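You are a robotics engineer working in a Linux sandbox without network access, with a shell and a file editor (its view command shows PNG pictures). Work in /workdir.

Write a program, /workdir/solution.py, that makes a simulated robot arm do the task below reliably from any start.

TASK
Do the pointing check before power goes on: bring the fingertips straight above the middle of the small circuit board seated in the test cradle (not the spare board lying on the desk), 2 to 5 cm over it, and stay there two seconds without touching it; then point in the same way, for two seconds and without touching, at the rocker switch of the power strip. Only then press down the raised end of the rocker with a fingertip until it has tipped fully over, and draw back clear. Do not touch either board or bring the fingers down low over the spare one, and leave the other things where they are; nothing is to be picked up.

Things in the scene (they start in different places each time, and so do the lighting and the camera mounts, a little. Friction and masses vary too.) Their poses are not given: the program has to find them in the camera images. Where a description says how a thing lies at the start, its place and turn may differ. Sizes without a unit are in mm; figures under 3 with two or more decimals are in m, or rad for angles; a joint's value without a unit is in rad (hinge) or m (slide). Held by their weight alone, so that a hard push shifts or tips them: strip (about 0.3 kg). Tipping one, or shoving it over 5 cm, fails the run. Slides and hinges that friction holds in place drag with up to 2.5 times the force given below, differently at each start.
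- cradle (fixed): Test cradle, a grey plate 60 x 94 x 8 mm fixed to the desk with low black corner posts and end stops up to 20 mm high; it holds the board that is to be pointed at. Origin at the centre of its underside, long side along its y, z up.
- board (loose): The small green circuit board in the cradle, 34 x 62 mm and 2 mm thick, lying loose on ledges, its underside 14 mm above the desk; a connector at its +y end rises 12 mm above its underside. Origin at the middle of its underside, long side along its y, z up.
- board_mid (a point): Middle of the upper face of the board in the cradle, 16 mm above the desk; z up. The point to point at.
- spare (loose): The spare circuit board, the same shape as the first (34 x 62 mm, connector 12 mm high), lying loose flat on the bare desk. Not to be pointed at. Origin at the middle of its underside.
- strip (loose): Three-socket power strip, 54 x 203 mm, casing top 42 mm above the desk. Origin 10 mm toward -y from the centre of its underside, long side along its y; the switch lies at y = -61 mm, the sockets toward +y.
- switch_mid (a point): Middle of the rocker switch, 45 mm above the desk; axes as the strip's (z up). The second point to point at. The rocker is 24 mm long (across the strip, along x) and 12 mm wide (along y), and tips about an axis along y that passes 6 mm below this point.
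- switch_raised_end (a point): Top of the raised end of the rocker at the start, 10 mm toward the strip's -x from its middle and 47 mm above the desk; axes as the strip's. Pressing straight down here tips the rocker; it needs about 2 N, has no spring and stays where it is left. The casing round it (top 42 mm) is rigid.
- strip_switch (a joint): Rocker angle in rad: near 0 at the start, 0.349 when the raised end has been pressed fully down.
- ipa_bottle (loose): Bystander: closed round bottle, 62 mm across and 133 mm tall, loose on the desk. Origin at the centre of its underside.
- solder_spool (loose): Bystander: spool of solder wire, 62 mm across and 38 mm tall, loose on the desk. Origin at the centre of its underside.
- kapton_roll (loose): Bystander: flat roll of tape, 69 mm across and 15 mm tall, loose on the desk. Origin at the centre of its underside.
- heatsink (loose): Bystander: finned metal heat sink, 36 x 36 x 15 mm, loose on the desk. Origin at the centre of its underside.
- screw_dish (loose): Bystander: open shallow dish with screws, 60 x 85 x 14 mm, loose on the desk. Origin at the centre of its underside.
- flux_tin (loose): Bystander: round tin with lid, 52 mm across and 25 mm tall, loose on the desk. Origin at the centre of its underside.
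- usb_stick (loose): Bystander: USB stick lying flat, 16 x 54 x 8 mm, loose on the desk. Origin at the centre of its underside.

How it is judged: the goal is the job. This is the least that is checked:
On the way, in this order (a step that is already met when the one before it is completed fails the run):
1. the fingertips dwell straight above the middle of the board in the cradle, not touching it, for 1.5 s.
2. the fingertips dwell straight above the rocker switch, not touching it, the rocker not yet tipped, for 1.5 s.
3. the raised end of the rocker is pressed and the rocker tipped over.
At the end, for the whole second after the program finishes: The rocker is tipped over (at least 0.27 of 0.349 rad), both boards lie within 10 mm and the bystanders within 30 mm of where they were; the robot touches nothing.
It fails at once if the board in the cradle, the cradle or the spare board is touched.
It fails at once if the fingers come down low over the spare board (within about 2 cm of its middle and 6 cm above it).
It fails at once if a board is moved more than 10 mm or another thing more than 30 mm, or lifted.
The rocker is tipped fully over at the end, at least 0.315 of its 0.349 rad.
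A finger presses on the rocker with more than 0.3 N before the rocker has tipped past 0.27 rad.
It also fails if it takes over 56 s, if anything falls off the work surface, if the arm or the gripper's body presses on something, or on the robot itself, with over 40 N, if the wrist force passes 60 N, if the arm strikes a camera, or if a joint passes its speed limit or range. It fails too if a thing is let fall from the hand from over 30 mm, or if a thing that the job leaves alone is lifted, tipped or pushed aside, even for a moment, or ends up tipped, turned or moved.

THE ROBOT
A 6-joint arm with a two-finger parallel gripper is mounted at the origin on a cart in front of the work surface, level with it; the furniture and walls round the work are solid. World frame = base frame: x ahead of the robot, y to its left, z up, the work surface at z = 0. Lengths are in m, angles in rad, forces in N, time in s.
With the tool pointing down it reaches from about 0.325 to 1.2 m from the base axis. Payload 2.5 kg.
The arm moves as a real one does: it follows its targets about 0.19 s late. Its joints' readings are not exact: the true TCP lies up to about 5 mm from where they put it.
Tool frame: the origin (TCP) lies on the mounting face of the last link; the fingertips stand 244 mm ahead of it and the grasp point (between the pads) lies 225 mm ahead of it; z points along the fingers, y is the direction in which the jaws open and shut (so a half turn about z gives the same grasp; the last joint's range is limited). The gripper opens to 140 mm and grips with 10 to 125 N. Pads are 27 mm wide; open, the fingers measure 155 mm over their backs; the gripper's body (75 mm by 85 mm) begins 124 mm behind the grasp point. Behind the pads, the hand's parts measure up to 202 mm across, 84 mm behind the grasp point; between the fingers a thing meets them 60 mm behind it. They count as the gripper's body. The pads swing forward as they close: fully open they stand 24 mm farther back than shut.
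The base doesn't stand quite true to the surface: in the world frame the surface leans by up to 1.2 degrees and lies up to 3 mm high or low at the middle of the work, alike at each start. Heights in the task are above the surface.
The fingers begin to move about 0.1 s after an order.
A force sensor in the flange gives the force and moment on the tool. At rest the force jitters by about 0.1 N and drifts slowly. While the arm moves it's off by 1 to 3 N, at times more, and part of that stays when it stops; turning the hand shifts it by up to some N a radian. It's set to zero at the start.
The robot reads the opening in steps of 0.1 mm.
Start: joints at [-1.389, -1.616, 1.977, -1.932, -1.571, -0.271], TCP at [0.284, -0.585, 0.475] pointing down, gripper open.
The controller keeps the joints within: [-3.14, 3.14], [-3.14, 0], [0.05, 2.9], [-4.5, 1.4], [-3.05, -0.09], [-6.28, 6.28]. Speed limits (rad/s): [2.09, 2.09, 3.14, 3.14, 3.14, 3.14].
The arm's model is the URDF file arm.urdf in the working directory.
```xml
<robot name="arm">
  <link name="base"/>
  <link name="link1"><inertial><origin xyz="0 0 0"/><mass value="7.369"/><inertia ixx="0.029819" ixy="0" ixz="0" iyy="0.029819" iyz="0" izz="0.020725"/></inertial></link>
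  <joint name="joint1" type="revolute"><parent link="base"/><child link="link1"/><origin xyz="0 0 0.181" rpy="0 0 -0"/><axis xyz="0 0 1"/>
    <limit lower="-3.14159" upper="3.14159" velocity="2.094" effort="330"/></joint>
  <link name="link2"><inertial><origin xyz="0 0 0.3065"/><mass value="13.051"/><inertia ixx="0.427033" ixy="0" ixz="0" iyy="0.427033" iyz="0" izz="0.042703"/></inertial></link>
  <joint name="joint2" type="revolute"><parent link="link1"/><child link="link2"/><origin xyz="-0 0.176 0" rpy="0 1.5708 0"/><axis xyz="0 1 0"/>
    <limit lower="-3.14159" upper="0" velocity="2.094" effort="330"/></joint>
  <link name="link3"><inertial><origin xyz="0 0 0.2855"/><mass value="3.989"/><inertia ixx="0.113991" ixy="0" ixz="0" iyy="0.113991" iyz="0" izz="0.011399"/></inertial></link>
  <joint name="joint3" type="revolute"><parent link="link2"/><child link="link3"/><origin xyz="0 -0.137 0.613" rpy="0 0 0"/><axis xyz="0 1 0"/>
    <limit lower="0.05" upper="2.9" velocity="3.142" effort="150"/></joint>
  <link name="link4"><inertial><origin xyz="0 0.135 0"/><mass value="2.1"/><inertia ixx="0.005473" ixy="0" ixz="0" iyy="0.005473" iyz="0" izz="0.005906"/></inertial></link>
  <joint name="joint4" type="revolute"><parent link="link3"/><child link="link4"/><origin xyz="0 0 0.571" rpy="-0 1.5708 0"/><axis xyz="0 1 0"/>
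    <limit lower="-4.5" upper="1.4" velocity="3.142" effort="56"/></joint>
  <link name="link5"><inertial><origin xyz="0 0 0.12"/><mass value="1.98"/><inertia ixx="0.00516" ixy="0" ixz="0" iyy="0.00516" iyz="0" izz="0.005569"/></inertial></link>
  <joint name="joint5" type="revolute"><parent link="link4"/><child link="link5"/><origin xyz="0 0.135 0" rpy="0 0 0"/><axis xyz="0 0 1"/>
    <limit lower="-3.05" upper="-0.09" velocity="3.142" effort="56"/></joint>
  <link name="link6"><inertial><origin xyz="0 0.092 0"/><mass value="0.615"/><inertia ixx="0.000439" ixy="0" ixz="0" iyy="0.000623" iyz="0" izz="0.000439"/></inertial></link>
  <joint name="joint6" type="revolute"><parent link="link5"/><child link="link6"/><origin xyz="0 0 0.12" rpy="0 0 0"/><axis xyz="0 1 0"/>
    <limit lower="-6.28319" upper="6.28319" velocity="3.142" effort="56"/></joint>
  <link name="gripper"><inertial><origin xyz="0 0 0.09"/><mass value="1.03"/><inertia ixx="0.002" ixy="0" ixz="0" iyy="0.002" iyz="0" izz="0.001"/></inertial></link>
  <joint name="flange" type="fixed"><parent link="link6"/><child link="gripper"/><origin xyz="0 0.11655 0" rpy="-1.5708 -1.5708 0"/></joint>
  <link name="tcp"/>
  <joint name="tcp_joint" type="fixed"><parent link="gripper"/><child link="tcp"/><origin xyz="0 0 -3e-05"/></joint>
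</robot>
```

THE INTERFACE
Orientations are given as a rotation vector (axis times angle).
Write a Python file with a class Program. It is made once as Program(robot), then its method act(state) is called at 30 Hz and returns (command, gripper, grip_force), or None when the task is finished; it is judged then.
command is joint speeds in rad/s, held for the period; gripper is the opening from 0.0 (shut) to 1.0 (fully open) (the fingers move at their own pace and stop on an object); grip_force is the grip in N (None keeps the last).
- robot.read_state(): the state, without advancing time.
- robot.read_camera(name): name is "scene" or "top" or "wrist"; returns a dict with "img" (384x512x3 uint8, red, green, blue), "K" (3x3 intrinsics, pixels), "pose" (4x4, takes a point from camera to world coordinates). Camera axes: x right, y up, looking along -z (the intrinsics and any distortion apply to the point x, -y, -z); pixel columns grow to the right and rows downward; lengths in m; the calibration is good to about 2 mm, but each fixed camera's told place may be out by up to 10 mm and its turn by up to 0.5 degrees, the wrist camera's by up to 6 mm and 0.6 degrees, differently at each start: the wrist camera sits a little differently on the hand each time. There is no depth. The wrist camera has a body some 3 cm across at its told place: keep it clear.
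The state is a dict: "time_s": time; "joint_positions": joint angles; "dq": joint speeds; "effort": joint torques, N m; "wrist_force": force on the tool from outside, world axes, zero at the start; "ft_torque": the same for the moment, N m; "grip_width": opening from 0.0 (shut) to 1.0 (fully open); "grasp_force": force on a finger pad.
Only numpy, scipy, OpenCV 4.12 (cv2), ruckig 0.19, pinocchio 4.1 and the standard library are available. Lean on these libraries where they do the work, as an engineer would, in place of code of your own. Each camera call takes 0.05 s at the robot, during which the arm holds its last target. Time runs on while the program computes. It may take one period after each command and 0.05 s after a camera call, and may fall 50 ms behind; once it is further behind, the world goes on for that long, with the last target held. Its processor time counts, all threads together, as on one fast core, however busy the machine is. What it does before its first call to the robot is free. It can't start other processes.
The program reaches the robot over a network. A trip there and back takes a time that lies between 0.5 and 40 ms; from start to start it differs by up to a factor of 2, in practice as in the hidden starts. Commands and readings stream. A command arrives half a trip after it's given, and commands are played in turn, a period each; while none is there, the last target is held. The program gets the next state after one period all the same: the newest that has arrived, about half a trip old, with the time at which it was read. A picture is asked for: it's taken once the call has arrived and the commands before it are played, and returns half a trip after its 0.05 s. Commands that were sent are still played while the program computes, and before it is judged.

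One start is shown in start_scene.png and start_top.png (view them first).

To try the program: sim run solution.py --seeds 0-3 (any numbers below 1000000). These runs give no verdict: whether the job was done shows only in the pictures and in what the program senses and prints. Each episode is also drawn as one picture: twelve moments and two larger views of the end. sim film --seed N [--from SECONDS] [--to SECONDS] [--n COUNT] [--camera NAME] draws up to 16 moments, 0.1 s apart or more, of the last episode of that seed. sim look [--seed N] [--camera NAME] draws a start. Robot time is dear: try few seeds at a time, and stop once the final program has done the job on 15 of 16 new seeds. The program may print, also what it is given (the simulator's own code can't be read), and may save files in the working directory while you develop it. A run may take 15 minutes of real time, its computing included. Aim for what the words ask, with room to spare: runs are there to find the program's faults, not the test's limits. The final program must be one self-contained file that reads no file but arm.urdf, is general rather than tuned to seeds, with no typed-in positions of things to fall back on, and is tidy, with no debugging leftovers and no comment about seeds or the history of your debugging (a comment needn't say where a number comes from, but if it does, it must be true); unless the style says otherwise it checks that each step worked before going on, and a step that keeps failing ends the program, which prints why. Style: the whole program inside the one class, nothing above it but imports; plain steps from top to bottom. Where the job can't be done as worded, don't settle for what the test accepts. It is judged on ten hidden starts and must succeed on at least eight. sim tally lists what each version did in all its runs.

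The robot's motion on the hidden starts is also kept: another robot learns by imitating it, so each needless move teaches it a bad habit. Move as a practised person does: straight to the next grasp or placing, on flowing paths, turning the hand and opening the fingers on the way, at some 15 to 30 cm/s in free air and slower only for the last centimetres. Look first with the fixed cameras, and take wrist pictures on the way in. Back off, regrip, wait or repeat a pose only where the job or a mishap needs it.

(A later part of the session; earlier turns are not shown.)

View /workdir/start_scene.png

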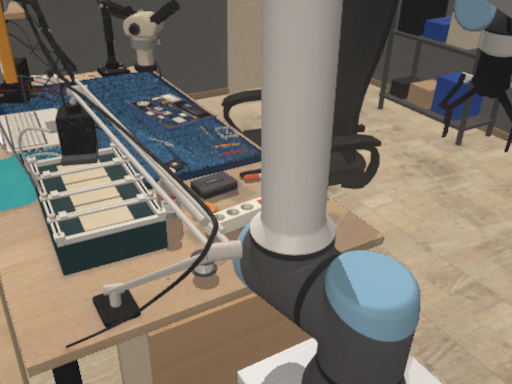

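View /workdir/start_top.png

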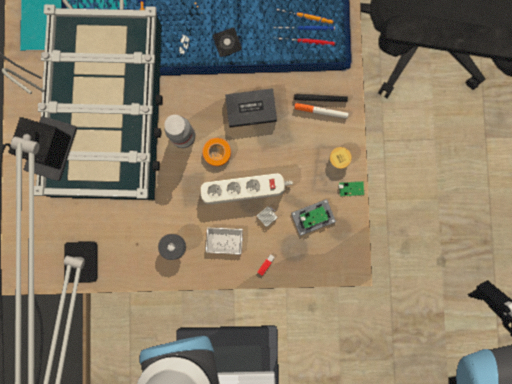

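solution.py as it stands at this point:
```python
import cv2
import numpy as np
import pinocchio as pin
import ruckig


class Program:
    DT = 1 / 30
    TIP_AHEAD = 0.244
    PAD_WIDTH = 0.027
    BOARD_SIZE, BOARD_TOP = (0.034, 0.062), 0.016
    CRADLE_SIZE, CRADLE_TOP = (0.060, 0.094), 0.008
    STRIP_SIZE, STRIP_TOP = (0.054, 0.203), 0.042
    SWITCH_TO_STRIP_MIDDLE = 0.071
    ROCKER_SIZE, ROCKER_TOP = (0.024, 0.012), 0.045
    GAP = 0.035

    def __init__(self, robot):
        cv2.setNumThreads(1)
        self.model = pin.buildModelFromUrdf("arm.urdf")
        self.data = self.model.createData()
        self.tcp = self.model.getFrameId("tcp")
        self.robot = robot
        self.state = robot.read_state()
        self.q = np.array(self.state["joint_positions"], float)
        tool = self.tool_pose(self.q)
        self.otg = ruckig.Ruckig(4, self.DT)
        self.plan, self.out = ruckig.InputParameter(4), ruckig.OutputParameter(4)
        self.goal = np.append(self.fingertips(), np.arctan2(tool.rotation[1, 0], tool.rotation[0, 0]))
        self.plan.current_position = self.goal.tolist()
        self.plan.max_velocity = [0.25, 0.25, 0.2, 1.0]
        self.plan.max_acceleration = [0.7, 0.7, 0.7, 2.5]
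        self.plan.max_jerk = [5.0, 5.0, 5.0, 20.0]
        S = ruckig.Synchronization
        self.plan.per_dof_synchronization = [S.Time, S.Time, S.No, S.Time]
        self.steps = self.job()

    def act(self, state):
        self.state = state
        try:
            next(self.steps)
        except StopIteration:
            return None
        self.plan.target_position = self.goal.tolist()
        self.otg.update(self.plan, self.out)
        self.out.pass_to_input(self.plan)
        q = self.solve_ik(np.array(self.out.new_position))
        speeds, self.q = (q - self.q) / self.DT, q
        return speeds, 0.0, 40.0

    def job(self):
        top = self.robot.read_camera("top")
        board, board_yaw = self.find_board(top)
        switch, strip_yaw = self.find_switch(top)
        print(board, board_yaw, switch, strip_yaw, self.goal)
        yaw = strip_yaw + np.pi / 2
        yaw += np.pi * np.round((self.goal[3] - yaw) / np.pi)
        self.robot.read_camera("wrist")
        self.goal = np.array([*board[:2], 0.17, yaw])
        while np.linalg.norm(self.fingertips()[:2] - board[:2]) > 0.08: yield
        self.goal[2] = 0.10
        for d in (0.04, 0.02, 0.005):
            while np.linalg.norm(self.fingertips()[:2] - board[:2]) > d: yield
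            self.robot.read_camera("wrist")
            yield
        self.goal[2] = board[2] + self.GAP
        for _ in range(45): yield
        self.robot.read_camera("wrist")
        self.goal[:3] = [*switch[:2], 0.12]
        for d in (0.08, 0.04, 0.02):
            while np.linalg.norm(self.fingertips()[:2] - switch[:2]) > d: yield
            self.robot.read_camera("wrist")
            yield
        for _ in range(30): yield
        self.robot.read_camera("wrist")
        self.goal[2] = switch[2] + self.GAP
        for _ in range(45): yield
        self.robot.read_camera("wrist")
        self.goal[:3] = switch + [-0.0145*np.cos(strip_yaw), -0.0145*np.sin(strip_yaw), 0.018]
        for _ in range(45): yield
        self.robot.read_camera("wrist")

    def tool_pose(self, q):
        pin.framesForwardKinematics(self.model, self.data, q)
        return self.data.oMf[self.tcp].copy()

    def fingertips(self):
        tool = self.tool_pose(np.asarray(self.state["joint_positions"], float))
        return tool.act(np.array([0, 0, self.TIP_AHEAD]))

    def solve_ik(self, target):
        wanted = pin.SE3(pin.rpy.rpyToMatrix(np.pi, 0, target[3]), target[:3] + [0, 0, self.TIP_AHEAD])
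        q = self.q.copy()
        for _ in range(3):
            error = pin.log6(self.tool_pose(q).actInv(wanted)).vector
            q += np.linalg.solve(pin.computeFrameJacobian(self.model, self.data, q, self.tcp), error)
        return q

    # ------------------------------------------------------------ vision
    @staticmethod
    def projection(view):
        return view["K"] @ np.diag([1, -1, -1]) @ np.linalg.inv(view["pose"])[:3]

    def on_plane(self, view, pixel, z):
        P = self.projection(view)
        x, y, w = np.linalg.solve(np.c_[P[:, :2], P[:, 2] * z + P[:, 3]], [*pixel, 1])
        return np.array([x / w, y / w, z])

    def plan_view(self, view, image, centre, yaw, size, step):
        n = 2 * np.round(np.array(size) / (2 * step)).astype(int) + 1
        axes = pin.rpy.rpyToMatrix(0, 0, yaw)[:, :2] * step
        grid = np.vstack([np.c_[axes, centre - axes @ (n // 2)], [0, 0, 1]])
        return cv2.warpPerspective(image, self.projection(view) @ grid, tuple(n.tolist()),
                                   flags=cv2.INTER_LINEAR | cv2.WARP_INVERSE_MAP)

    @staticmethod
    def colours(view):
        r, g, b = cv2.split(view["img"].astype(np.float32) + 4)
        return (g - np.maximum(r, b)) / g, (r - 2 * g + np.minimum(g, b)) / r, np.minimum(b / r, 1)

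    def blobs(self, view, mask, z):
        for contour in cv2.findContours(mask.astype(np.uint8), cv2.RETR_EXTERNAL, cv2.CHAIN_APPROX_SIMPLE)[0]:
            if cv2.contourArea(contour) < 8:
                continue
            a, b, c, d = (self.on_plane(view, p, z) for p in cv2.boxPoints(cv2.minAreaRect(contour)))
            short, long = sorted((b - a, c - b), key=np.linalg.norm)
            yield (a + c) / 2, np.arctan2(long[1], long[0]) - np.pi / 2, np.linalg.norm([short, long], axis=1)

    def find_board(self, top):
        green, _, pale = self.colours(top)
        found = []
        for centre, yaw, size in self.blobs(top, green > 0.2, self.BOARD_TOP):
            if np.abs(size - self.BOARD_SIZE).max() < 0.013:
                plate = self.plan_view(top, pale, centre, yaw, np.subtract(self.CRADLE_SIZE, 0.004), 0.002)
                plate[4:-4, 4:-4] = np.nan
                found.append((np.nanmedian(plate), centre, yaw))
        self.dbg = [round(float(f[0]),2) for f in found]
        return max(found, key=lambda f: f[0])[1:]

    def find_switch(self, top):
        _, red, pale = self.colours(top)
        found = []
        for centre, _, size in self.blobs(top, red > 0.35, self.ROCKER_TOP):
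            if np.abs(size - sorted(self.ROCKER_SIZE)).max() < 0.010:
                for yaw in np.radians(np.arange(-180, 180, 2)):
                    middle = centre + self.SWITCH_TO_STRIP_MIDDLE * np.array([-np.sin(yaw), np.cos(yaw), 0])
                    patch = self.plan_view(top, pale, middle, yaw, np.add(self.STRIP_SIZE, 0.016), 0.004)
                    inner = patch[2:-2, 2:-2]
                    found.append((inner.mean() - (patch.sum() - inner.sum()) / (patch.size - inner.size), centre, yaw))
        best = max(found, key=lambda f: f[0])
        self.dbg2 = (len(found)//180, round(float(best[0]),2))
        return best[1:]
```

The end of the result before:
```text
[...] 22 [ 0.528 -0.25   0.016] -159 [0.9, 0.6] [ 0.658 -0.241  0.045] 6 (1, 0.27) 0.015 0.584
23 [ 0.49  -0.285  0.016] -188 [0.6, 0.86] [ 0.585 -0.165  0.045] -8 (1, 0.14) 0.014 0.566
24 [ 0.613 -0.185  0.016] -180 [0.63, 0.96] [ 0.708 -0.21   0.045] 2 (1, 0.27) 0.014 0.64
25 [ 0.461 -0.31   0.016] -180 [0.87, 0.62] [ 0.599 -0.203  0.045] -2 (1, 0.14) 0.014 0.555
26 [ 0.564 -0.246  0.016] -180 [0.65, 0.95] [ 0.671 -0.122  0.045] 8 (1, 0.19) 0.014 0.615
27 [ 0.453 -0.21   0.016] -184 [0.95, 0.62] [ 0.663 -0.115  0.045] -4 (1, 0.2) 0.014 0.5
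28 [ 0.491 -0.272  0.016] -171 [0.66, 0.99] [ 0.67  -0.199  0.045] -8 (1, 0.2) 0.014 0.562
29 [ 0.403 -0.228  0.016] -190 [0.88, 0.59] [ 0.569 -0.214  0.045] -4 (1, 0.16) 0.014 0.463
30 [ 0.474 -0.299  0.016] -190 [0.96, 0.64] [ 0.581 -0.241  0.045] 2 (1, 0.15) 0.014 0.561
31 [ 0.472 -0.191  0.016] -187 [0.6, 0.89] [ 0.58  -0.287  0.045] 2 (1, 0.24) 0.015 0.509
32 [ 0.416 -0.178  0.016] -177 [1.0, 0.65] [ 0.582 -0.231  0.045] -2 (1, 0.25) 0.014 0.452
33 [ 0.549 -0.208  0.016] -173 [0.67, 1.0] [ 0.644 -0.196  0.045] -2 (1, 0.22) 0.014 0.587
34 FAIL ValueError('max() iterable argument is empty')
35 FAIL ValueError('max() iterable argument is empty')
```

```bash
cd /workdir; cat > t2.py <<'E'
import cv2,numpy as np,pickle,time,glob
from solution import Program
d=pickle.load(open('d/p0.pkl','rb'))
class R:
    def read_state(s): return d['st']
p=Program(R())
for i in range(36):
    v=dict(d['top']); v['img']=cv2.imread(f'looks/top_{i}.png')[...,::-1].copy()
    g,r,pa=p.colours(v)
    r2=1-(v['img'][...,1]+4.)/(v['img'][...,0]+4.)
    print(i,[(c[:2].round(2).tolist(),(s*1000).round().tolist()) for c,y,s in p.blobs(v,r>0.35,.045) if c[0]<0.75], [(s*1000).round().tolist() for c,y,s in p.blobs(v,g>0.2,.016) if c[0]<0.75 and c[1]<0])
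print(cv2.imread('looks/top_35.png')[215:225,338:352,::-1].reshape(10,-1))
E
python t2.py
```

```text
0 [([0.4, -0.1], [15.0, 38.0]), ([0.61, -0.33], [9.0, 16.0])] [[33.0, 59.0], [34.0, 66.0]]
1 [([0.44, 0.0], [15.0, 37.0]), ([0.61, -0.1], [9.0, 19.0])] [[36.0, 64.0], [33.0, 58.0]]
2 [([0.47, -0.17], [16.0, 37.0]), ([0.67, -0.16], [9.0, 19.0])] [[32.0, 58.0], [34.0, 62.0]]
3 [([0.43, -0.11], [15.0, 37.0]), ([0.67, -0.26], [9.0, 19.0])] [[33.0, 58.0], [34.0, 62.0]]
4 [([0.46, -0.14], [14.0, 38.0]), ([0.66, -0.13], [10.0, 20.0])] [[32.0, 58.0], [35.0, 63.0]]
5 [([0.4, -0.19], [12.0, 37.0]), ([0.66, -0.26], [7.0, 19.0])] [[32.0, 57.0], [34.0, 62.0]]
6 [([0.42, -0.17], [14.0, 36.0]), ([0.67, -0.13], [9.0, 19.0])] [[33.0, 60.0], [32.0, 57.0]]
7 [([0.45, -0.04], [15.0, 38.0]), ([0.7, -0.14], [9.0, 19.0])] [[33.0, 59.0], [37.0, 62.0]]
8 [([0.43, -0.09], [14.0, 36.0]), ([0.55, -0.15], [9.0, 19.0])] [[36.0, 63.0], [32.0, 57.0]]
9 [([0.43, -0.18], [15.0, 37.0]), ([0.65, -0.29], [9.0, 19.0])] [[35.0, 62.0], [32.0, 57.0]]
10 [([0.47, -0.09], [14.0, 37.0]), ([0.64, -0.2], [9.0, 17.0])] [[31.0, 57.0], [31.0, 56.0]]
11 [([0.4, -0.13], [16.0, 39.0]), ([0.5, -0.14], [9.0, 21.0])] [[37.0, 65.0], [32.0, 58.0]]
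12 [([0.4, -0.17], [14.0, 37.0]), ([0.58, -0.29], [9.0, 19.0])] [[34.0, 62.0], [32.0, 57.0]]
13 [([0.43, -0.19], [15.0, 36.0]), ([0.7, -0.16], [7.0, 19.0])] [[32.0, 58.0], [35.0, 61.0]]
14 [([0.41, -0.15], [16.0, 39.0]), ([0.61, -0.33], [10.0, 20.0])] [[36.0, 64.0], [33.0, 58.0]]
15 [([0.45, -0.11], [15.0, 36.0]), ([0.62, -0.12], [10.0, 20.0])] [[31.0, 57.0], [34.0, 61.0]]
16 [([0.43, -0.13], [14.0, 37.0]), ([0.63, -0.27], [7.0, 19.0])] [[34.0, 62.0], [33.0, 58.0]]
17 [([0.48, -0.18], [15.0, 39.0]), ([0.68, -0.17], [7.0, 19.0])] [[34.0, 61.0], [32.0, 58.0]]
18 [([0.42, -0.16], [15.0, 37.0]), ([0.61, -0.25], [9.0, 19.0])] [[35.0, 60.0], [31.0, 57.0]]
19 [([0.41, -0.22], [14.0, 36.0]), ([0.63, -0.18], [9.0, 16.0])] [[35.0, 59.0], [32.0, 57.0]]
20 [([0.41, -0.13], [15.0, 37.0]), ([0.61, -0.18], [9.0, 16.0])] [[32.0, 58.0], [32.0, 58.0]]
21 [([0.42, -0.13], [15.0, 38.0]), ([0.53, -0.26], [9.0, 19.0])] [[34.0, 62.0], [32.0, 56.0]]
22 [([0.41, -0.11], [14.0, 34.0]), ([0.66, -0.24], [9.0, 19.0])] [[35.0, 61.0], [31.0, 56.0]]
23 [([0.44, -0.11], [16.0, 38.0]), ([0.59, -0.16], [9.0, 20.0])] [[32.0, 58.0], [34.0, 63.0]]
24 [([0.43, -0.13], [14.0, 36.0]), ([0.71, -0.21], [7.0, 19.0])] [[32.0, 59.0], [36.0, 60.0]]
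25 [([0.45, -0.14], [15.0, 36.0]), ([0.6, -0.2], [8.0, 20.0])] [[33.0, 57.0], [31.0, 55.0]]
26 [([0.43, -0.11], [15.0, 37.0]), ([0.67, -0.12], [7.0, 17.0])] [[32.0, 58.0], [33.0, 57.0]]
27 [([0.46, -0.1], [15.0, 36.0]), ([0.66, -0.12], [7.0, 19.0])] [[34.0, 62.0], [31.0, 55.0]]
28 [([0.42, -0.09], [15.0, 38.0]), ([0.67, -0.2], [9.0, 19.0])] [[33.0, 58.0], [35.0, 63.0]]
29 [([0.41, -0.13], [14.0, 37.0]), ([0.57, -0.21], [7.0, 19.0])] [[36.0, 62.0], [32.0, 58.0]]
30 [([0.58, -0.24], [9.0, 19.0]), ([0.58, -0.01], [16.0, 36.0])] [[34.0, 63.0], [32.0, 58.0]]
31 [([0.41, -0.13], [14.0, 37.0]), ([0.58, -0.29], [9.0, 16.0])] [[31.0, 57.0], [36.0, 63.0]]
32 [([0.45, -0.07], [15.0, 36.0]), ([0.58, -0.23], [9.0, 21.0])] [[34.0, 62.0], [33.0, 57.0]]
33 [([0.41, -0.17], [15.0, 36.0]), ([0.64, -0.2], [9.0, 19.0])] [[32.0, 58.0], [34.0, 62.0]]
34 [([0.44, -0.17], [14.0, 36.0]), ([0.54, -0.18], [7.0, 12.0])] [[34.0, 62.0], [31.0, 58.0]]
35 [([0.4, -0.13], [13.0, 37.0]), ([0.54, -0.3], [7.0, 12.0])] [[34.0, 60.0], [32.0, 57.0]]
[[192 200 168 170 154 128 169 104  88 168  75  58 171  75  58 168  77  61
  170 103  86 181 171 143 194 204 172 196 206 173 199 207 173 198 207 174
  199 208 176 200 208 176]
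 [196 204 172 176 172 144 168 113  93 166  75  59 172  78  66 167  77  62
  169  93  77 181 149 124 196 199 168 198 209 174 198 206 173 198 209 175
  199 209 174 198 206 172]
 [197 207 172 188 188 156 161 119  97 162  77  63 164  89  72 164 102  83
  164  93  77 176 135 113 194 194 161 198 208 174 195 208 175 198 206 173
  195 204 171 196 204 173]
 [200 208 176 188 191 160 159 124 103 159  87  70 172 116  95 172 129 109
  167 101  86 170 119  98 191 184 153 196 205 171 198 206 175 197 209 174
  197 206 173 200 206 173]
 [200 209 177 195 194 162 167 138 115 165  92  75 171 103  86 171 116  97
  161  89  72 161 106  87 188 181 154 196 202 173 199 210 176 196 207 172
  194 204 171 198 208 174]
 [198 208 175 194 198 166 160 141 118 149  86  71 152  79  62 143  89  72
  133  83  68 137 109  90 174 172 145 193 200 167 198 205 173 195 202 170
  202 207 175 198 205 171]
 [198 207 175 191 196 164 158 156 131 137 121 102 133 113  93 143 128 109
  142 139 119 157 158 133 185 190 162 198 206 174 196 205 171 199 207 172
  196 204 171 198 207 173]
 [198 209 175 198 206 174 189 197 164 183 189 158 185 191 160 187 192 160
  187 194 166 192 200 166 197 207 175 198 208 176 197 208 177 197 206 173
  199 208 175 192 200 168]
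 [195 206 173 196 208 175 198 208 176 199 208 174 202 212 178 200 209 175
  197 209 175 201 212 177 197 208 174 198 209 175 197 206 175 197 210 177
  198 209 176 189 191 161]
 [197 206 173 194 207 173 200 211 177 198 208 176 198 209 173 200 210 178
  198 210 175 199 209 177 200 212 178 196 205 171 194 205 172 194 204 169
  191 198 166 171 163 134]]
```

```bash
cd /workdir; sed -i 's/red > 0.35/red > 0.22/; s/RETR_EXTERNAL/RETR_LIST/' solution.py; python ttop.py | awk '{print $1,$(NF-3),$(NF-2),$(NF-1)}' | tr '\n' ';'; cat solution.py wrap.py > dev.py; sim run dev.py --seeds 20
```

```text
0 (1, 0.15) 0.033;1 (1, 0.14) 0.022;2 (1, 0.16) 0.019;3 (1, 0.15) 0.017;4 (1, 0.28) 0.018;5 (1, 0.29) 0.018;6 (1, 0.25) 0.016;7 (1, 0.24) 0.017;8 (1, 0.31) 0.016;9 (1, 0.25) 0.016;10 (1, 0.14) 0.016;11 (1, 0.15) 0.016;12 (1, 0.22) 0.018;13 (1, 0.14) 0.015;14 (1, 0.16) 0.017;15 (1, 0.28) 0.016;16 (1, 0.26) 0.017;17 (1, 0.19) 0.017;18 (1, 0.14) 0.017;19 (1, 0.18) 0.016;20 (1, 0.13) 0.016;21 (1, 0.2) 0.018;22 (1, 0.27) 0.017;23 (1, 0.14) 0.017;24 (1, 0.27) 0.017;25 (1, 0.14) 0.016;26 (1, 0.19) 0.017;27 (1, 0.2) 0.018;28 (1, 0.19) 0.018;29 (1, 0.16) 0.017;30 (1, 0.15) 0.017;31 (1, 0.24) 0.017;32 (1, 0.25) 0.018;33 (1, 0.23) 0.016;34 (1, 0.23) 0.016;35 (1, 0.2) 0.017;seed 20: ran (9.85 s)
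  peaks (forces smoothed over 0.04 s; joint_speed as a share of its limit): {'wrist_N': 1.7, 'joint_speed': 0.28}
  printed:
    [ 0.5196952  -0.32007204  0.016     ] -2.8396550893100465 [ 0.59092777 -0.22468918  0.045     ] 0.0 [ 0.2843616  -0.58451324  0.23110679 -1.11799585]
    saved d/run_921706391.pkl
seed 20 drawn, picture: /workdir/pics/film_2_20.png
1 run
```

```bash
cd /workdir; cat > an.py <<'E'
import cv2,numpy as np,pickle,sys,glob
np.set_printoptions(precision=4,suppress=True,linewidth=160)
from solution import Program
def load(f):
    L=pickle.load(open(f,'rb'))
    class R:
        def read_state(s): return L['st'][0]
    p=Program(R())
    L['t']=np.array([s['time_s'] for s in L['st']])
    L['tip']=np.array([p.tool_pose(s['joint_positions']).act(np.array([0,0,.244])) for s in L['st']])
    L['F']=np.array([s['wrist_force'] for s in L['st']])
    L['ref']=np.array(L['ref'])
    return L,p
def grid(ims,n):
    ims=list(ims)
    while len(ims)%n: ims.append(ims[0]*0)
    return np.vstack([np.hstack(ims[i:i+n]) for i in range(0,len(ims),n)])
E
python - <<'E'
from an import *
L,p=load(sorted(glob.glob('d/run*'))[-1])
ims=[]
for n,i,v in L['pics'][1:]:
    T=np.linalg.inv(p.tool_pose(L['st'][i]['joint_positions']).homogeneous)@v['pose']
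    print(i,L['t'][i],L['t'][min(i+1,len(L['t'])-1)],L['tip'][i],T[:3,3],T[:3,2])
    ims.append(v['img'][...,::-1])
print(T)
cv2.imwrite('m.png',grid(ims,4))
for i in range(0,len(L['t']),4): print(round(L['t'][i],3),L['ref'][i,:3],L['tip'][i],L['F'][i].round(2))
E
```

View /workdir/m.png

View /workdir/pics/film_2_20.png

```text
0 0.0 0.1333 [ 0.2844 -0.5845  0.2311] [0.0681 0.0206 0.0188] [ 0.2045 -0.0001 -0.9789]
42 1.5 1.5833 [ 0.4925 -0.3492  0.17  ] [0.0681 0.0206 0.0188] [ 0.2045 -0.0001 -0.9789]
44 1.6167 1.7083 [ 0.5077 -0.3329  0.1691] [0.0681 0.0206 0.0188] [ 0.2045 -0.0001 -0.9789]
47 1.775 1.8583 [ 0.5166 -0.3234  0.1651] [0.0681 0.0206 0.0188] [ 0.2045 -0.0001 -0.9789]
93 3.3583 3.4417 [ 0.5197 -0.3201  0.051 ] [0.0681 0.0206 0.0188] [ 0.2045 -0.0001 -0.9789]
109 3.9417 4.025 [ 0.5444 -0.2897  0.0797] [0.0681 0.0206 0.0188] [ 0.2045 -0.0001 -0.9789]
114 4.1583 4.2417 [ 0.5668 -0.255   0.1068] [0.0681 0.0206 0.0188] [ 0.2045 -0.0001 -0.9789]
117 4.3083 4.3917 [ 0.5802 -0.2373  0.1164] [0.0681 0.0206 0.0188] [ 0.2045 -0.0001 -0.9789]
148 5.3917 5.475 [ 0.5909 -0.2247  0.12  ] [0.0681 0.0206 0.0188] [ 0.2045 -0.0001 -0.9789]
193 6.9417 7.025 [ 0.5909 -0.2247  0.08  ] [0.0681 0.0206 0.0188] [ 0.2045 -0.0001 -0.9789]
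238 8.4917 8.4917 [ 0.5764 -0.2247  0.063 ] [0.0681 0.0206 0.0188] [ 0.2045 -0.0001 -0.9789]
[[ 0.      0.9789  0.2045  0.0681]
 [ 1.      0.     -0.0001  0.0206]
 [-0.0001  0.2045 -0.9789  0.0188]
 [ 0.      0.      0.      1.    ]]
0.0 [ 0.2844 -0.5845  0.2311] [ 0.2844 -0.5845  0.2311] [0. 0. 0.]
0.233 [ 0.2882 -0.5807  0.2273] [ 0.2844 -0.5845  0.2311] [ 0.01 -0.19 -0.25]
0.367 [ 0.3034 -0.5654  0.2123] [ 0.2863 -0.5827  0.2293] [-1.4  -0.1   0.93]
0.5 [ 0.3293 -0.5381  0.191 ] [ 0.2957 -0.5737  0.2202] [-1.76 -1.19  0.95]
0.633 [ 0.3575 -0.505   0.1749] [ 0.3153 -0.5538  0.2031] [-0.84 -1.55  0.34]
0.767 [ 0.3856 -0.4717  0.1701] [ 0.3411 -0.5249  0.1852] [-0.87 -0.05 -0.4 ]
0.9 [ 0.4138 -0.4383  0.17  ] [ 0.3688 -0.4926  0.1745] [-0.27 -0.67 -0.66]
1.033 [ 0.442 -0.405  0.17 ] [ 0.3969 -0.4597  0.1712] [2.07 1.16 0.59]
1.167 [ 0.4702 -0.3717  0.17  ] [ 0.4251 -0.4265  0.1703] [0.41 0.39 0.29]
1.3 [ 0.497  -0.3428  0.17  ] [ 0.4532 -0.3933  0.1701] [ 1.11 -0.07 -0.14]
1.433 [ 0.5142 -0.3255  0.1692] [ 0.4806 -0.3622  0.1701] [2.4  0.54 0.68]
1.617 [ 0.5196 -0.3202  0.1601] [ 0.5077 -0.3329  0.1691] [1.76 0.33 0.88]
1.858 [ 0.5197 -0.3201  0.1398] [ 0.5185 -0.3217  0.1602] [1.26 0.83 0.74]
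1.992 [ 0.5197 -0.3201  0.1136] [ 0.5196 -0.3207  0.1488] [2.03 0.09 1.47]
2.125 [ 0.5197 -0.3201  0.087 ] [ 0.52   -0.3205  0.1284] [ 1.31 -0.1   0.85]
2.258 [ 0.5197 -0.3201  0.0641] [ 0.52   -0.3204  0.1033] [2.11 0.05 1.55]
2.392 [ 0.5197 -0.3201  0.0527] [ 0.5199 -0.3203  0.0787] [1.48 1.09 0.32]
2.525 [ 0.5197 -0.3201  0.051 ] [ 0.5197 -0.3201  0.0614] [ 1.12  1.   -0.7 ]
2.658 [ 0.5197 -0.3201  0.051 ] [ 0.5196 -0.3199  0.0537] [ 1.35  0.51 -0.55]
2.792 [ 0.5197 -0.3201  0.051 ] [ 0.5196 -0.32    0.0516] [1.8  0.41 0.62]
2.925 [ 0.5197 -0.3201  0.051 ] [ 0.5197 -0.3201  0.0511] [2.27 0.43 0.44]
3.058 [ 0.5197 -0.3201  0.051 ] [ 0.5197 -0.3201  0.051 ] [2.23 0.26 0.78]
3.192 [ 0.5197 -0.3201  0.051 ] [ 0.5197 -0.3201  0.051 ] [1.6  0.12 1.04]
3.325 [ 0.5197 -0.3201  0.051 ] [ 0.5197 -0.3201  0.051 ] [1.99 0.31 1.01]
3.508 [ 0.5217 -0.3181  0.053 ] [ 0.5197 -0.3201  0.051 ] [1.72 0.44 0.7 ]
3.642 [ 0.5332 -0.306   0.0651] [ 0.5206 -0.319   0.0519] [ 1.75 -0.13 -0.07]
3.775 [ 0.5496 -0.2821  0.087 ] [ 0.5272 -0.3121  0.0587] [ 1.21 -0.96  0.34]
3.908 [ 0.5662 -0.2542  0.1081] [ 0.5405 -0.2953  0.0747] [ 1.6  -1.49 -0.02]
4.092 [ 0.5821 -0.2336  0.1187] [ 0.5606 -0.2646  0.1003] [1.58 0.76 0.55]
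4.275 [ 0.5903 -0.2253  0.12  ] [ 0.5779 -0.2403  0.1151] [2.18 0.03 0.58]
4.458 [ 0.5909 -0.2247  0.12  ] [ 0.5877 -0.2284  0.1193] [ 2.15  0.45 -0.19]
4.592 [ 0.5909 -0.2247  0.12  ] [ 0.5901 -0.2257  0.1198] [ 1.79  0.38 -0.01]
4.725 [ 0.5909 -0.2247  0.12  ] [ 0.5907 -0.2249  0.12  ] [ 1.59 -0.43 -0.03]
4.858 [ 0.5909 -0.2247  0.12  ] [ 0.5909 -0.2247  0.12  ] [ 1.73 -0.41 -0.1 ]
4.992 [ 0.5909 -0.2247  0.12  ] [ 0.5909 -0.2247  0.12  ] [ 1.72 -0.25  0.04]
5.125 [ 0.5909 -0.2247  0.12  ] [ 0.5909 -0.2247  0.12  ] [ 1.77 -0.16  0.45]
5.258 [ 0.5909 -0.2247  0.12  ] [ 0.5909 -0.2247  0.12  ] [ 1.65 -0.11 -0.25]
5.392 [ 0.5909 -0.2247  0.12  ] [ 0.5909 -0.2247  0.12  ] [ 1.72 -0.25  0.5 ]
5.575 [ 0.5909 -0.2247  0.1162] [ 0.5909 -0.2247  0.12  ] [ 1.92 -0.58  0.42]
5.708 [ 0.5909 -0.2247  0.1024] [ 0.5911 -0.2248  0.1182] [0.94 0.39 0.62]
5.842 [ 0.5909 -0.2247  0.0869] [ 0.5912 -0.2249  0.1097] [ 1.83 -0.55  0.79]
5.975 [ 0.5909 -0.2247  0.0803] [ 0.5911 -0.2248  0.096 ] [1.79 0.42 0.33]
6.108 [ 0.5909 -0.2247  0.08  ] [ 0.5908 -0.2246  0.0853] [ 1.85  1.1  -0.11]
6.242 [ 0.5909 -0.2247  0.08  ] [ 0.5908 -0.2246  0.0813] [2.02 0.57 1.32]
6.375 [ 0.5909 -0.2247  0.08  ] [ 0.5909 -0.2247  0.0803] [1.76 0.42 1.16]
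6.508 [ 0.5909 -0.2247  0.08  ] [ 0.5909 -0.2247  0.0801] [1.54 0.12 1.32]
6.642 [ 0.5909 -0.2247  0.08  ] [ 0.5909 -0.2247  0.08  ] [1.51 0.28 1.05]
6.775 [ 0.5909 -0.2247  0.08  ] [ 0.5909 -0.2247  0.08  ] [1.73 0.21 1.24]
6.908 [ 0.5909 -0.2247  0.08  ] [ 0.5909 -0.2247  0.08  ] [ 1.86 -0.01  1.21]
7.092 [ 0.589  -0.2247  0.078 ] [ 0.5909 -0.2247  0.08  ] [1.6  0.41 0.96]
7.225 [ 0.5822 -0.2247  0.0695] [ 0.5901 -0.2248  0.0791] [2.29 0.32 1.26]
7.358 [ 0.5768 -0.2247  0.0634] [ 0.5858 -0.2248  0.074 ] [1.9  0.46 0.46]
7.492 [ 0.5764 -0.2247  0.063 ] [ 0.5801 -0.2247  0.0672] [1.31 0.24 0.39]
7.625 [ 0.5764 -0.2247  0.063 ] [ 0.5773 -0.2246  0.064 ] [ 2.22 -0.06 -0.01]
7.758 [ 0.5764 -0.2247  0.063 ] [ 0.5766 -0.2247  0.0632] [ 2.16  0.42 -0.02]
7.892 [ 0.5764 -0.2247  0.063 ] [ 0.5765 -0.2247  0.0631] [2.01 0.78 0.4 ]
8.025 [ 0.5764 -0.2247  0.063 ] [ 0.5764 -0.2247  0.063 ] [2.31 0.78 0.46]
8.158 [ 0.5764 -0.2247  0.063 ] [ 0.5764 -0.2247  0.063 ] [2.01 0.76 0.53]
8.292 [ 0.5764 -0.2247  0.063 ] [ 0.5764 -0.2247  0.063 ] [2.07 0.61 0.62]
8.425 [ 0.5764 -0.2247  0.063 ] [ 0.5764 -0.2247  0.063 ] [2.07 0.69 0.32]
```

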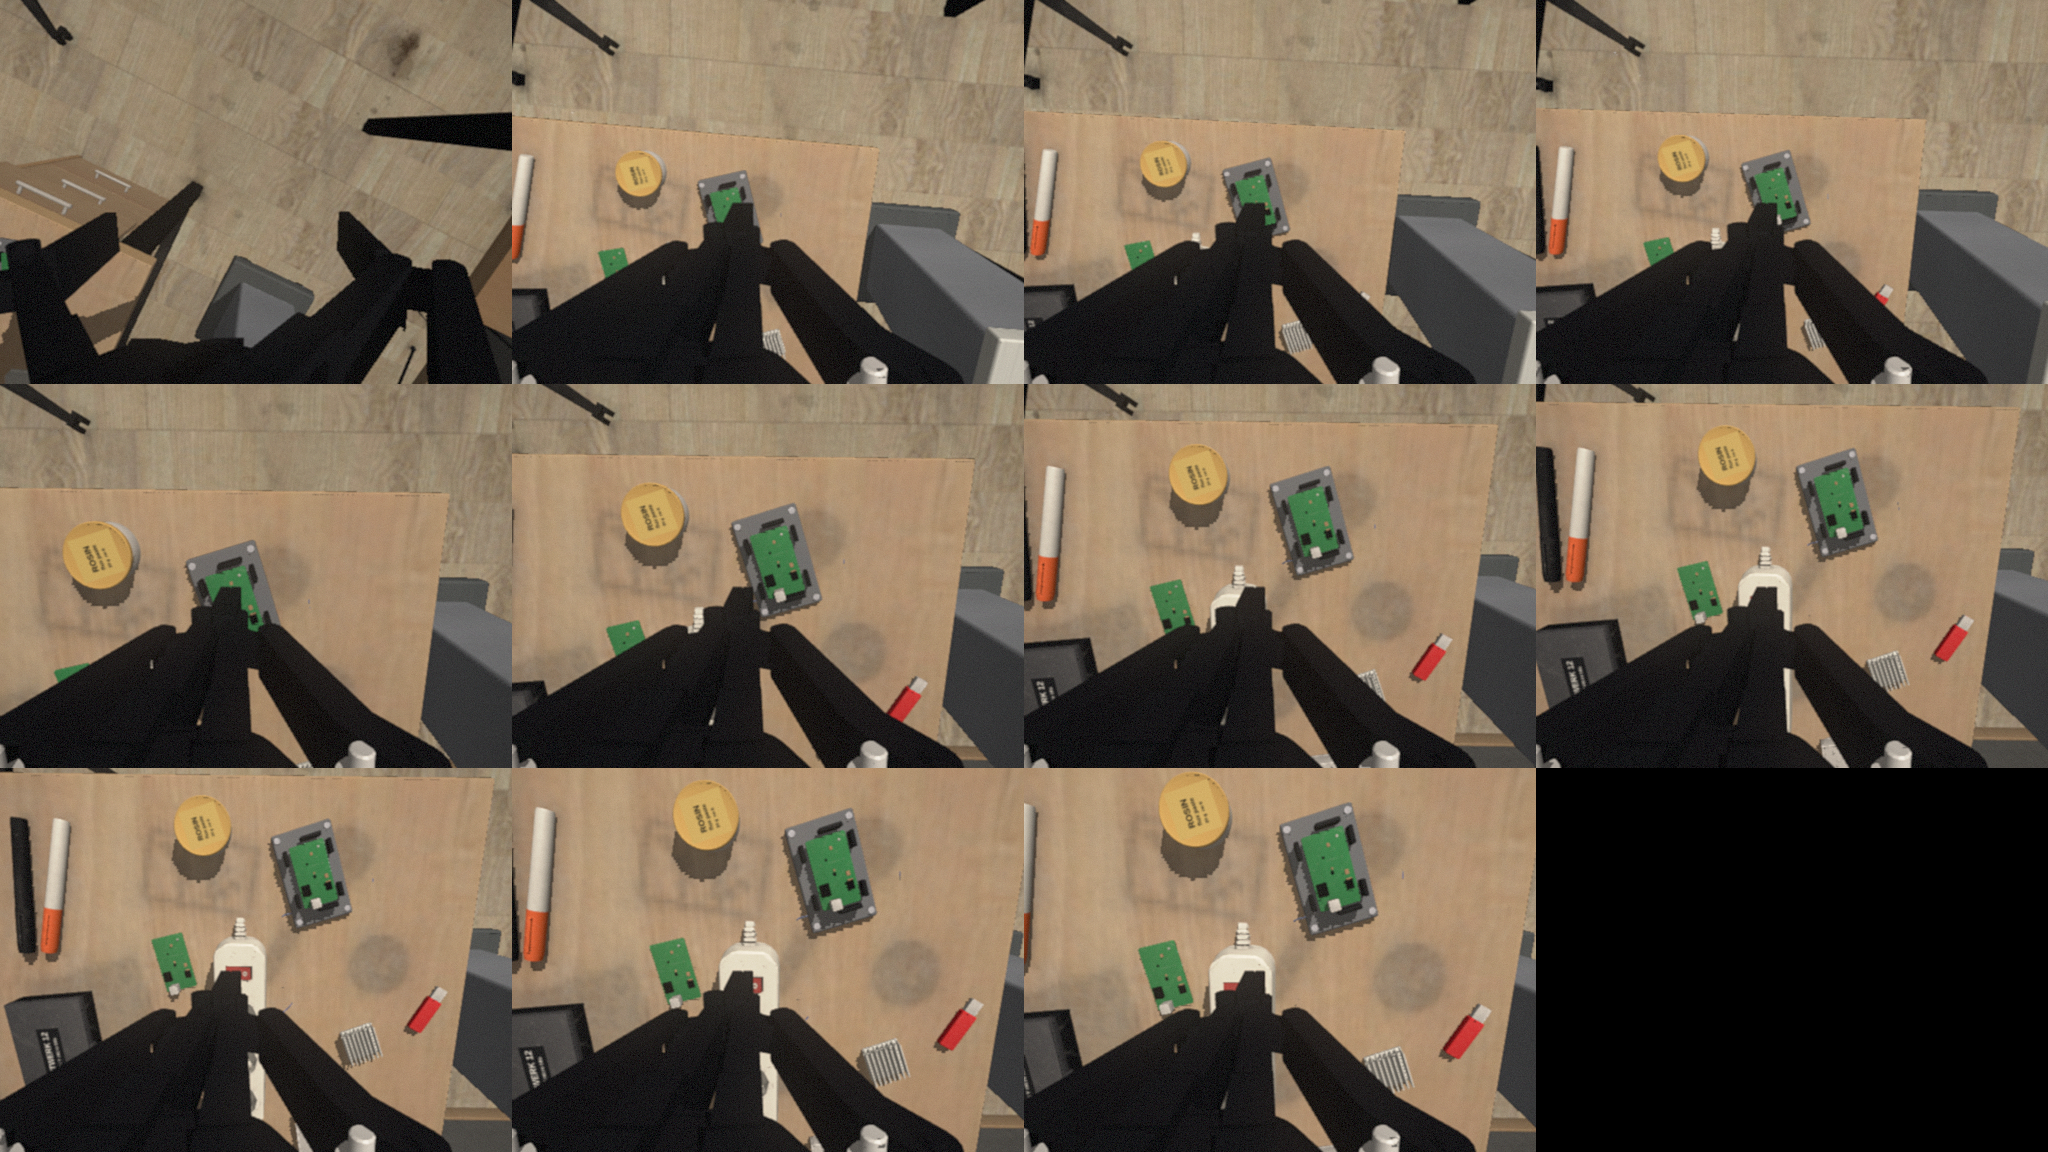

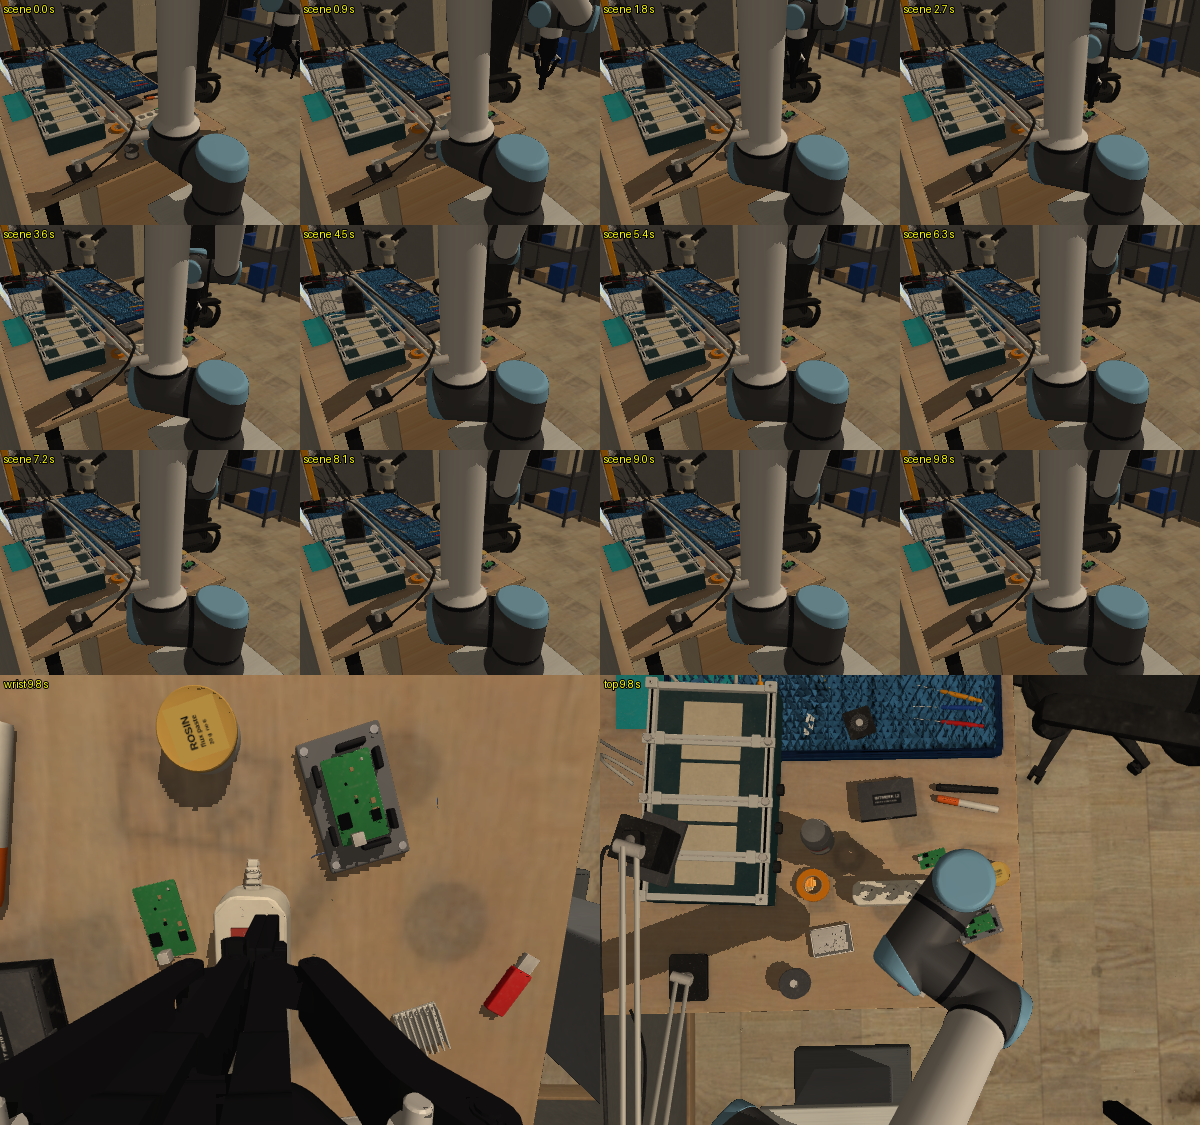

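```bash
cd /workdir; python - <<'E'
from an import *
L,p=load(sorted(glob.glob('d/run*'))[-1])
ims=[cv2.resize(L['pics'][k][2]['img'][165:255,185:275,::-1],None,fx=7,fy=7,interpolation=cv2.INTER_CUBIC) for k in (4,5,6,9,10,11)]
cv2.imwrite('m.png',grid(ims,3))
v=L['pics'][9][2]; print(v['K'])
i=L['pics'][9][1]; T=p.tool_pose(L['st'][i]['joint_positions'])
for pt in ([.0135,-.0075,.244],[.0135,.0075,.244],[.0135,0,.244]):
    u=p.projection(v)@np.r_[T.act(np.array(pt)),1]; print(u[:2]/u[2],u[2])
print(v['img'][194:216,214:246].max(2))
print(L['pics'][4][2]['img'][198:216,214:246].max(2))
E
```

View /workdir/m.png

```text
[[323.2068   0.     258.9701]
 [  0.     323.2068 189.7022]
 [  0.       0.       1.    ]]
[219.7174 199.9448] 0.23158816724518602
[240.6517 199.9444] 0.23159016009543587
[230.1846 199.9446] 0.2315891636703109
[[194 225 228 226 225 228 226 227 228 228 227 229 226 228 229 227 227 226 228 231 226 226 227 228 229 227 228 227 226 226 226 225]
 [195 225 226 226 227 224 225 226 225 226 228 226 228 227 227 229 225 227 227 227 229 228 228 229 228 228 227 230 225 226 226 225]
 [190 228 225 224 228 222 227 227 224 225 230 228 227 228 229 227 228 228 228 227 227 230 230 229 230 229 229 228 229 224 224 224]
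 [190 224 227 224 225 226 224 225 227 227 225 211 201 212 224 221 225 224 226 223 225 226 225 227 226 225 224 222 216 215 209 212]
 [195 224 226 227 225 224 224 226 227 227 226 195 161 172 174 184 182 180 183 182 184 185 180 186 180 172 171 160 156 156 154 153]
 [189 221 227 224 224 225 226 225 228 228 224 194 159 164 165 167 163 165 162 163 164 166 166 167 166 157 155 153 147 144 148 144]
 [184 222 225 225 225 225 227 229 227 230 227 198 175 173 175 176 173 173 175 173 174 170 172 168 167 165 164 160 162 160 160 164]
 [185 219 225 226 226 229 228 224 228 232 225 195 164 170 169 171 175 168 167 168 168 166 168 164 162 165 165 172 164 166 162 160]
 [183 221 225 225 228 223 199 173 170 172 165 145 126 126 130 141 154 149 130 125 130 125 129 125 125 127 145 166 166 163 163 161]
 [183 218 227 227 227 207 154 103  89  97  87  80  73  76  76  95 109 101  81  75  77  76  71  75  73  78 108 143 160 169 174 174]
 [181 220 225 229 226 183 112  57  45  53  49  51  49  47  49  49  59  67  59  46  53  52  52  52  51  47  77 134 170 181 186 184]
 [175 220 228 228 209 150  78  44  40  45  48  45  47  47  48  52  54  48  47  43  50  48  50  56  46  45  68 131 174 182 173 176]
 [177 219 228 223 186 113  53  45  40  47  54  51  47  48  51  42  44  52  51  49  52  46  50  53  46  43  56 119 165 185 182 182]
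 [175 218 228 212 154  78  44  49  46  47  54  42  53  50  51  45  48  47  56  53  50  58  51  49  51  52  66 119 162 182 190 186]
 [175 219 219 178 111  54  50  42  46  44  50  46  45  50  47  48  49  51  51  44  50  47  54  54  40  43  70 129 163 165 176 173]
 [179 212 208 147  79  46  46  43  57  48  43  44  47  50  49  47  45  47  50  52  50  49  44  50  45  40  70 130 162 167 166 162]
 [169 208 177 112  55  48  49  39  49  44  52  45  46  47  41  50  47  47  56  46  41  51  53  42  47  50  71 132 162 169 158 160]
 [171 188 147  80  43  41  49  44  45  44  45  49  44  41  52  49  49  46  44  50  50  58  47  48  47  41  75 143 163 155 151 148]
 [157 160 104  51  40  48  49  50  49  50  38  47  53  47  45  48  50  49  54  48  52  46  55  46  48  39  84 152 175 155 148 145]
 [135 121  75  48  39  45  51  43  47  46  50  43  50  48  54  46  51  42  54  48  48  50  42  53  45  44  85 169 207 207 204 196]
 [101  82  49  42  43  41  49  46  48  42  45  44  46  48  48  43  46  48  48  45  49  46  47  47  51  45  91 179 224 227 225 226]
 [ 77  55  43  41  51  40  48  48  44  47  48  42  39  41  42  47  53  45  50  43  48  59  48  48  49  38  90 179 229 227 227 226]]
[[ 96  91  99 111 119 115 115 112  90  71  71 106 124 123 123 121 122 123 119 122 121 125 122 121 124  95  63  88 112 129 128 124]
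 [ 92  90  91 105 110 113 115 105  81  75  64  93 112 122 125 117 121 122 120 122 121 125 119 123 127 113 107 111 122 125 126 127]
 [ 90  92  95 107 114 118 118 106 105  86  76  74 107 118 125 120 126 120 118 121 126 121 119 124 126 127 124 124 122 129 128 125]
 [107 102  94  97 110 117 114 112 110  95  74  76 115 128 117 112 122 124 118 122 117 117 120 119 125 125 124 122 129 126 120 122]
 [159 133  96  93 111 113 101  91  85  78  60  60  78  92  89  98 112 107  95  91  90  91  96  94  97  97 104 120 121 120 124 121]
 [169 143 101  91 106 102  82  61  55  54  46  40  44  50  56  66  76  76  56  51  51  47  54  53  59  53  74 107 118 126 125 124]
 [154 114  91  89  94  90  62  42  43  34  37  35  38  45  40  32  46  42  48  33  31  28  33  37  40  32  54  96 121 124 121 125]
 [156 117 101  92  82  69  51  35  30  38  42  39  33  44  25  38  41  35  36  40  43  45  40  32  32  35  51  94 123 121 122 122]
 [170 155 128  97  78  48  38  40  35  39  43  38  38  27  42  36  39  38  39  30  36  46  36  39  39  33  52  93 120 119 122 121]
 [176 161 130 100  69  46  40  37  39  32  44  32  44  37  39  33  33  40  39  38  37  42  37  39  35  27  49  96 118 125 119 120]
 [182 176 166 127  67  37  40  36  40  35  36  36  35  47  39  37  36  38  37  40  36  41  33  35  40  43  55  94 126 124 122 118]
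 [186 184 166 121  60  32  36  38  40  41  43  35  40  42  30  38  38  31  38  38  35  38  42  34  41  33  45  91 120 122 124 120]
 [182 181 148  86  46  32  39  39  33  40  38  27  33  38  39  32  37  40  38  41  25  40  30  44  39  36  52  94 119 127 121 117]
 [182 165 119  65  33  37  39  36  34  40  36  37  33  39  41  37  40  27  38  35  43  38  41  33  36  36  46  89 117 124 120 121]
 [177 145  88  36  37  34  38  39  37  39  43  34  38  44  40  34  49  38  38  34  41  40  39  38  42  37  46  92 121 117 121 118]
 [164 117  61  41  45  32  43  39  37  34  35  34  34  37  34  41  36  39  31  37  37  30  34  36  36  30  47  91 119 120 119 120]
 [144  91  39  40  37  41  41  41  45  40  40  38  44  35  32  25  37  36  40  38  26  37  41  42  32  24  48 100 126 129 121 116]
 [119  61  40  33  40  38  39  29  32  39  38  34  34  40  31  40  36  38  29  36  38  41  31  41  33  35  44 115 149 149 129 114]]
```

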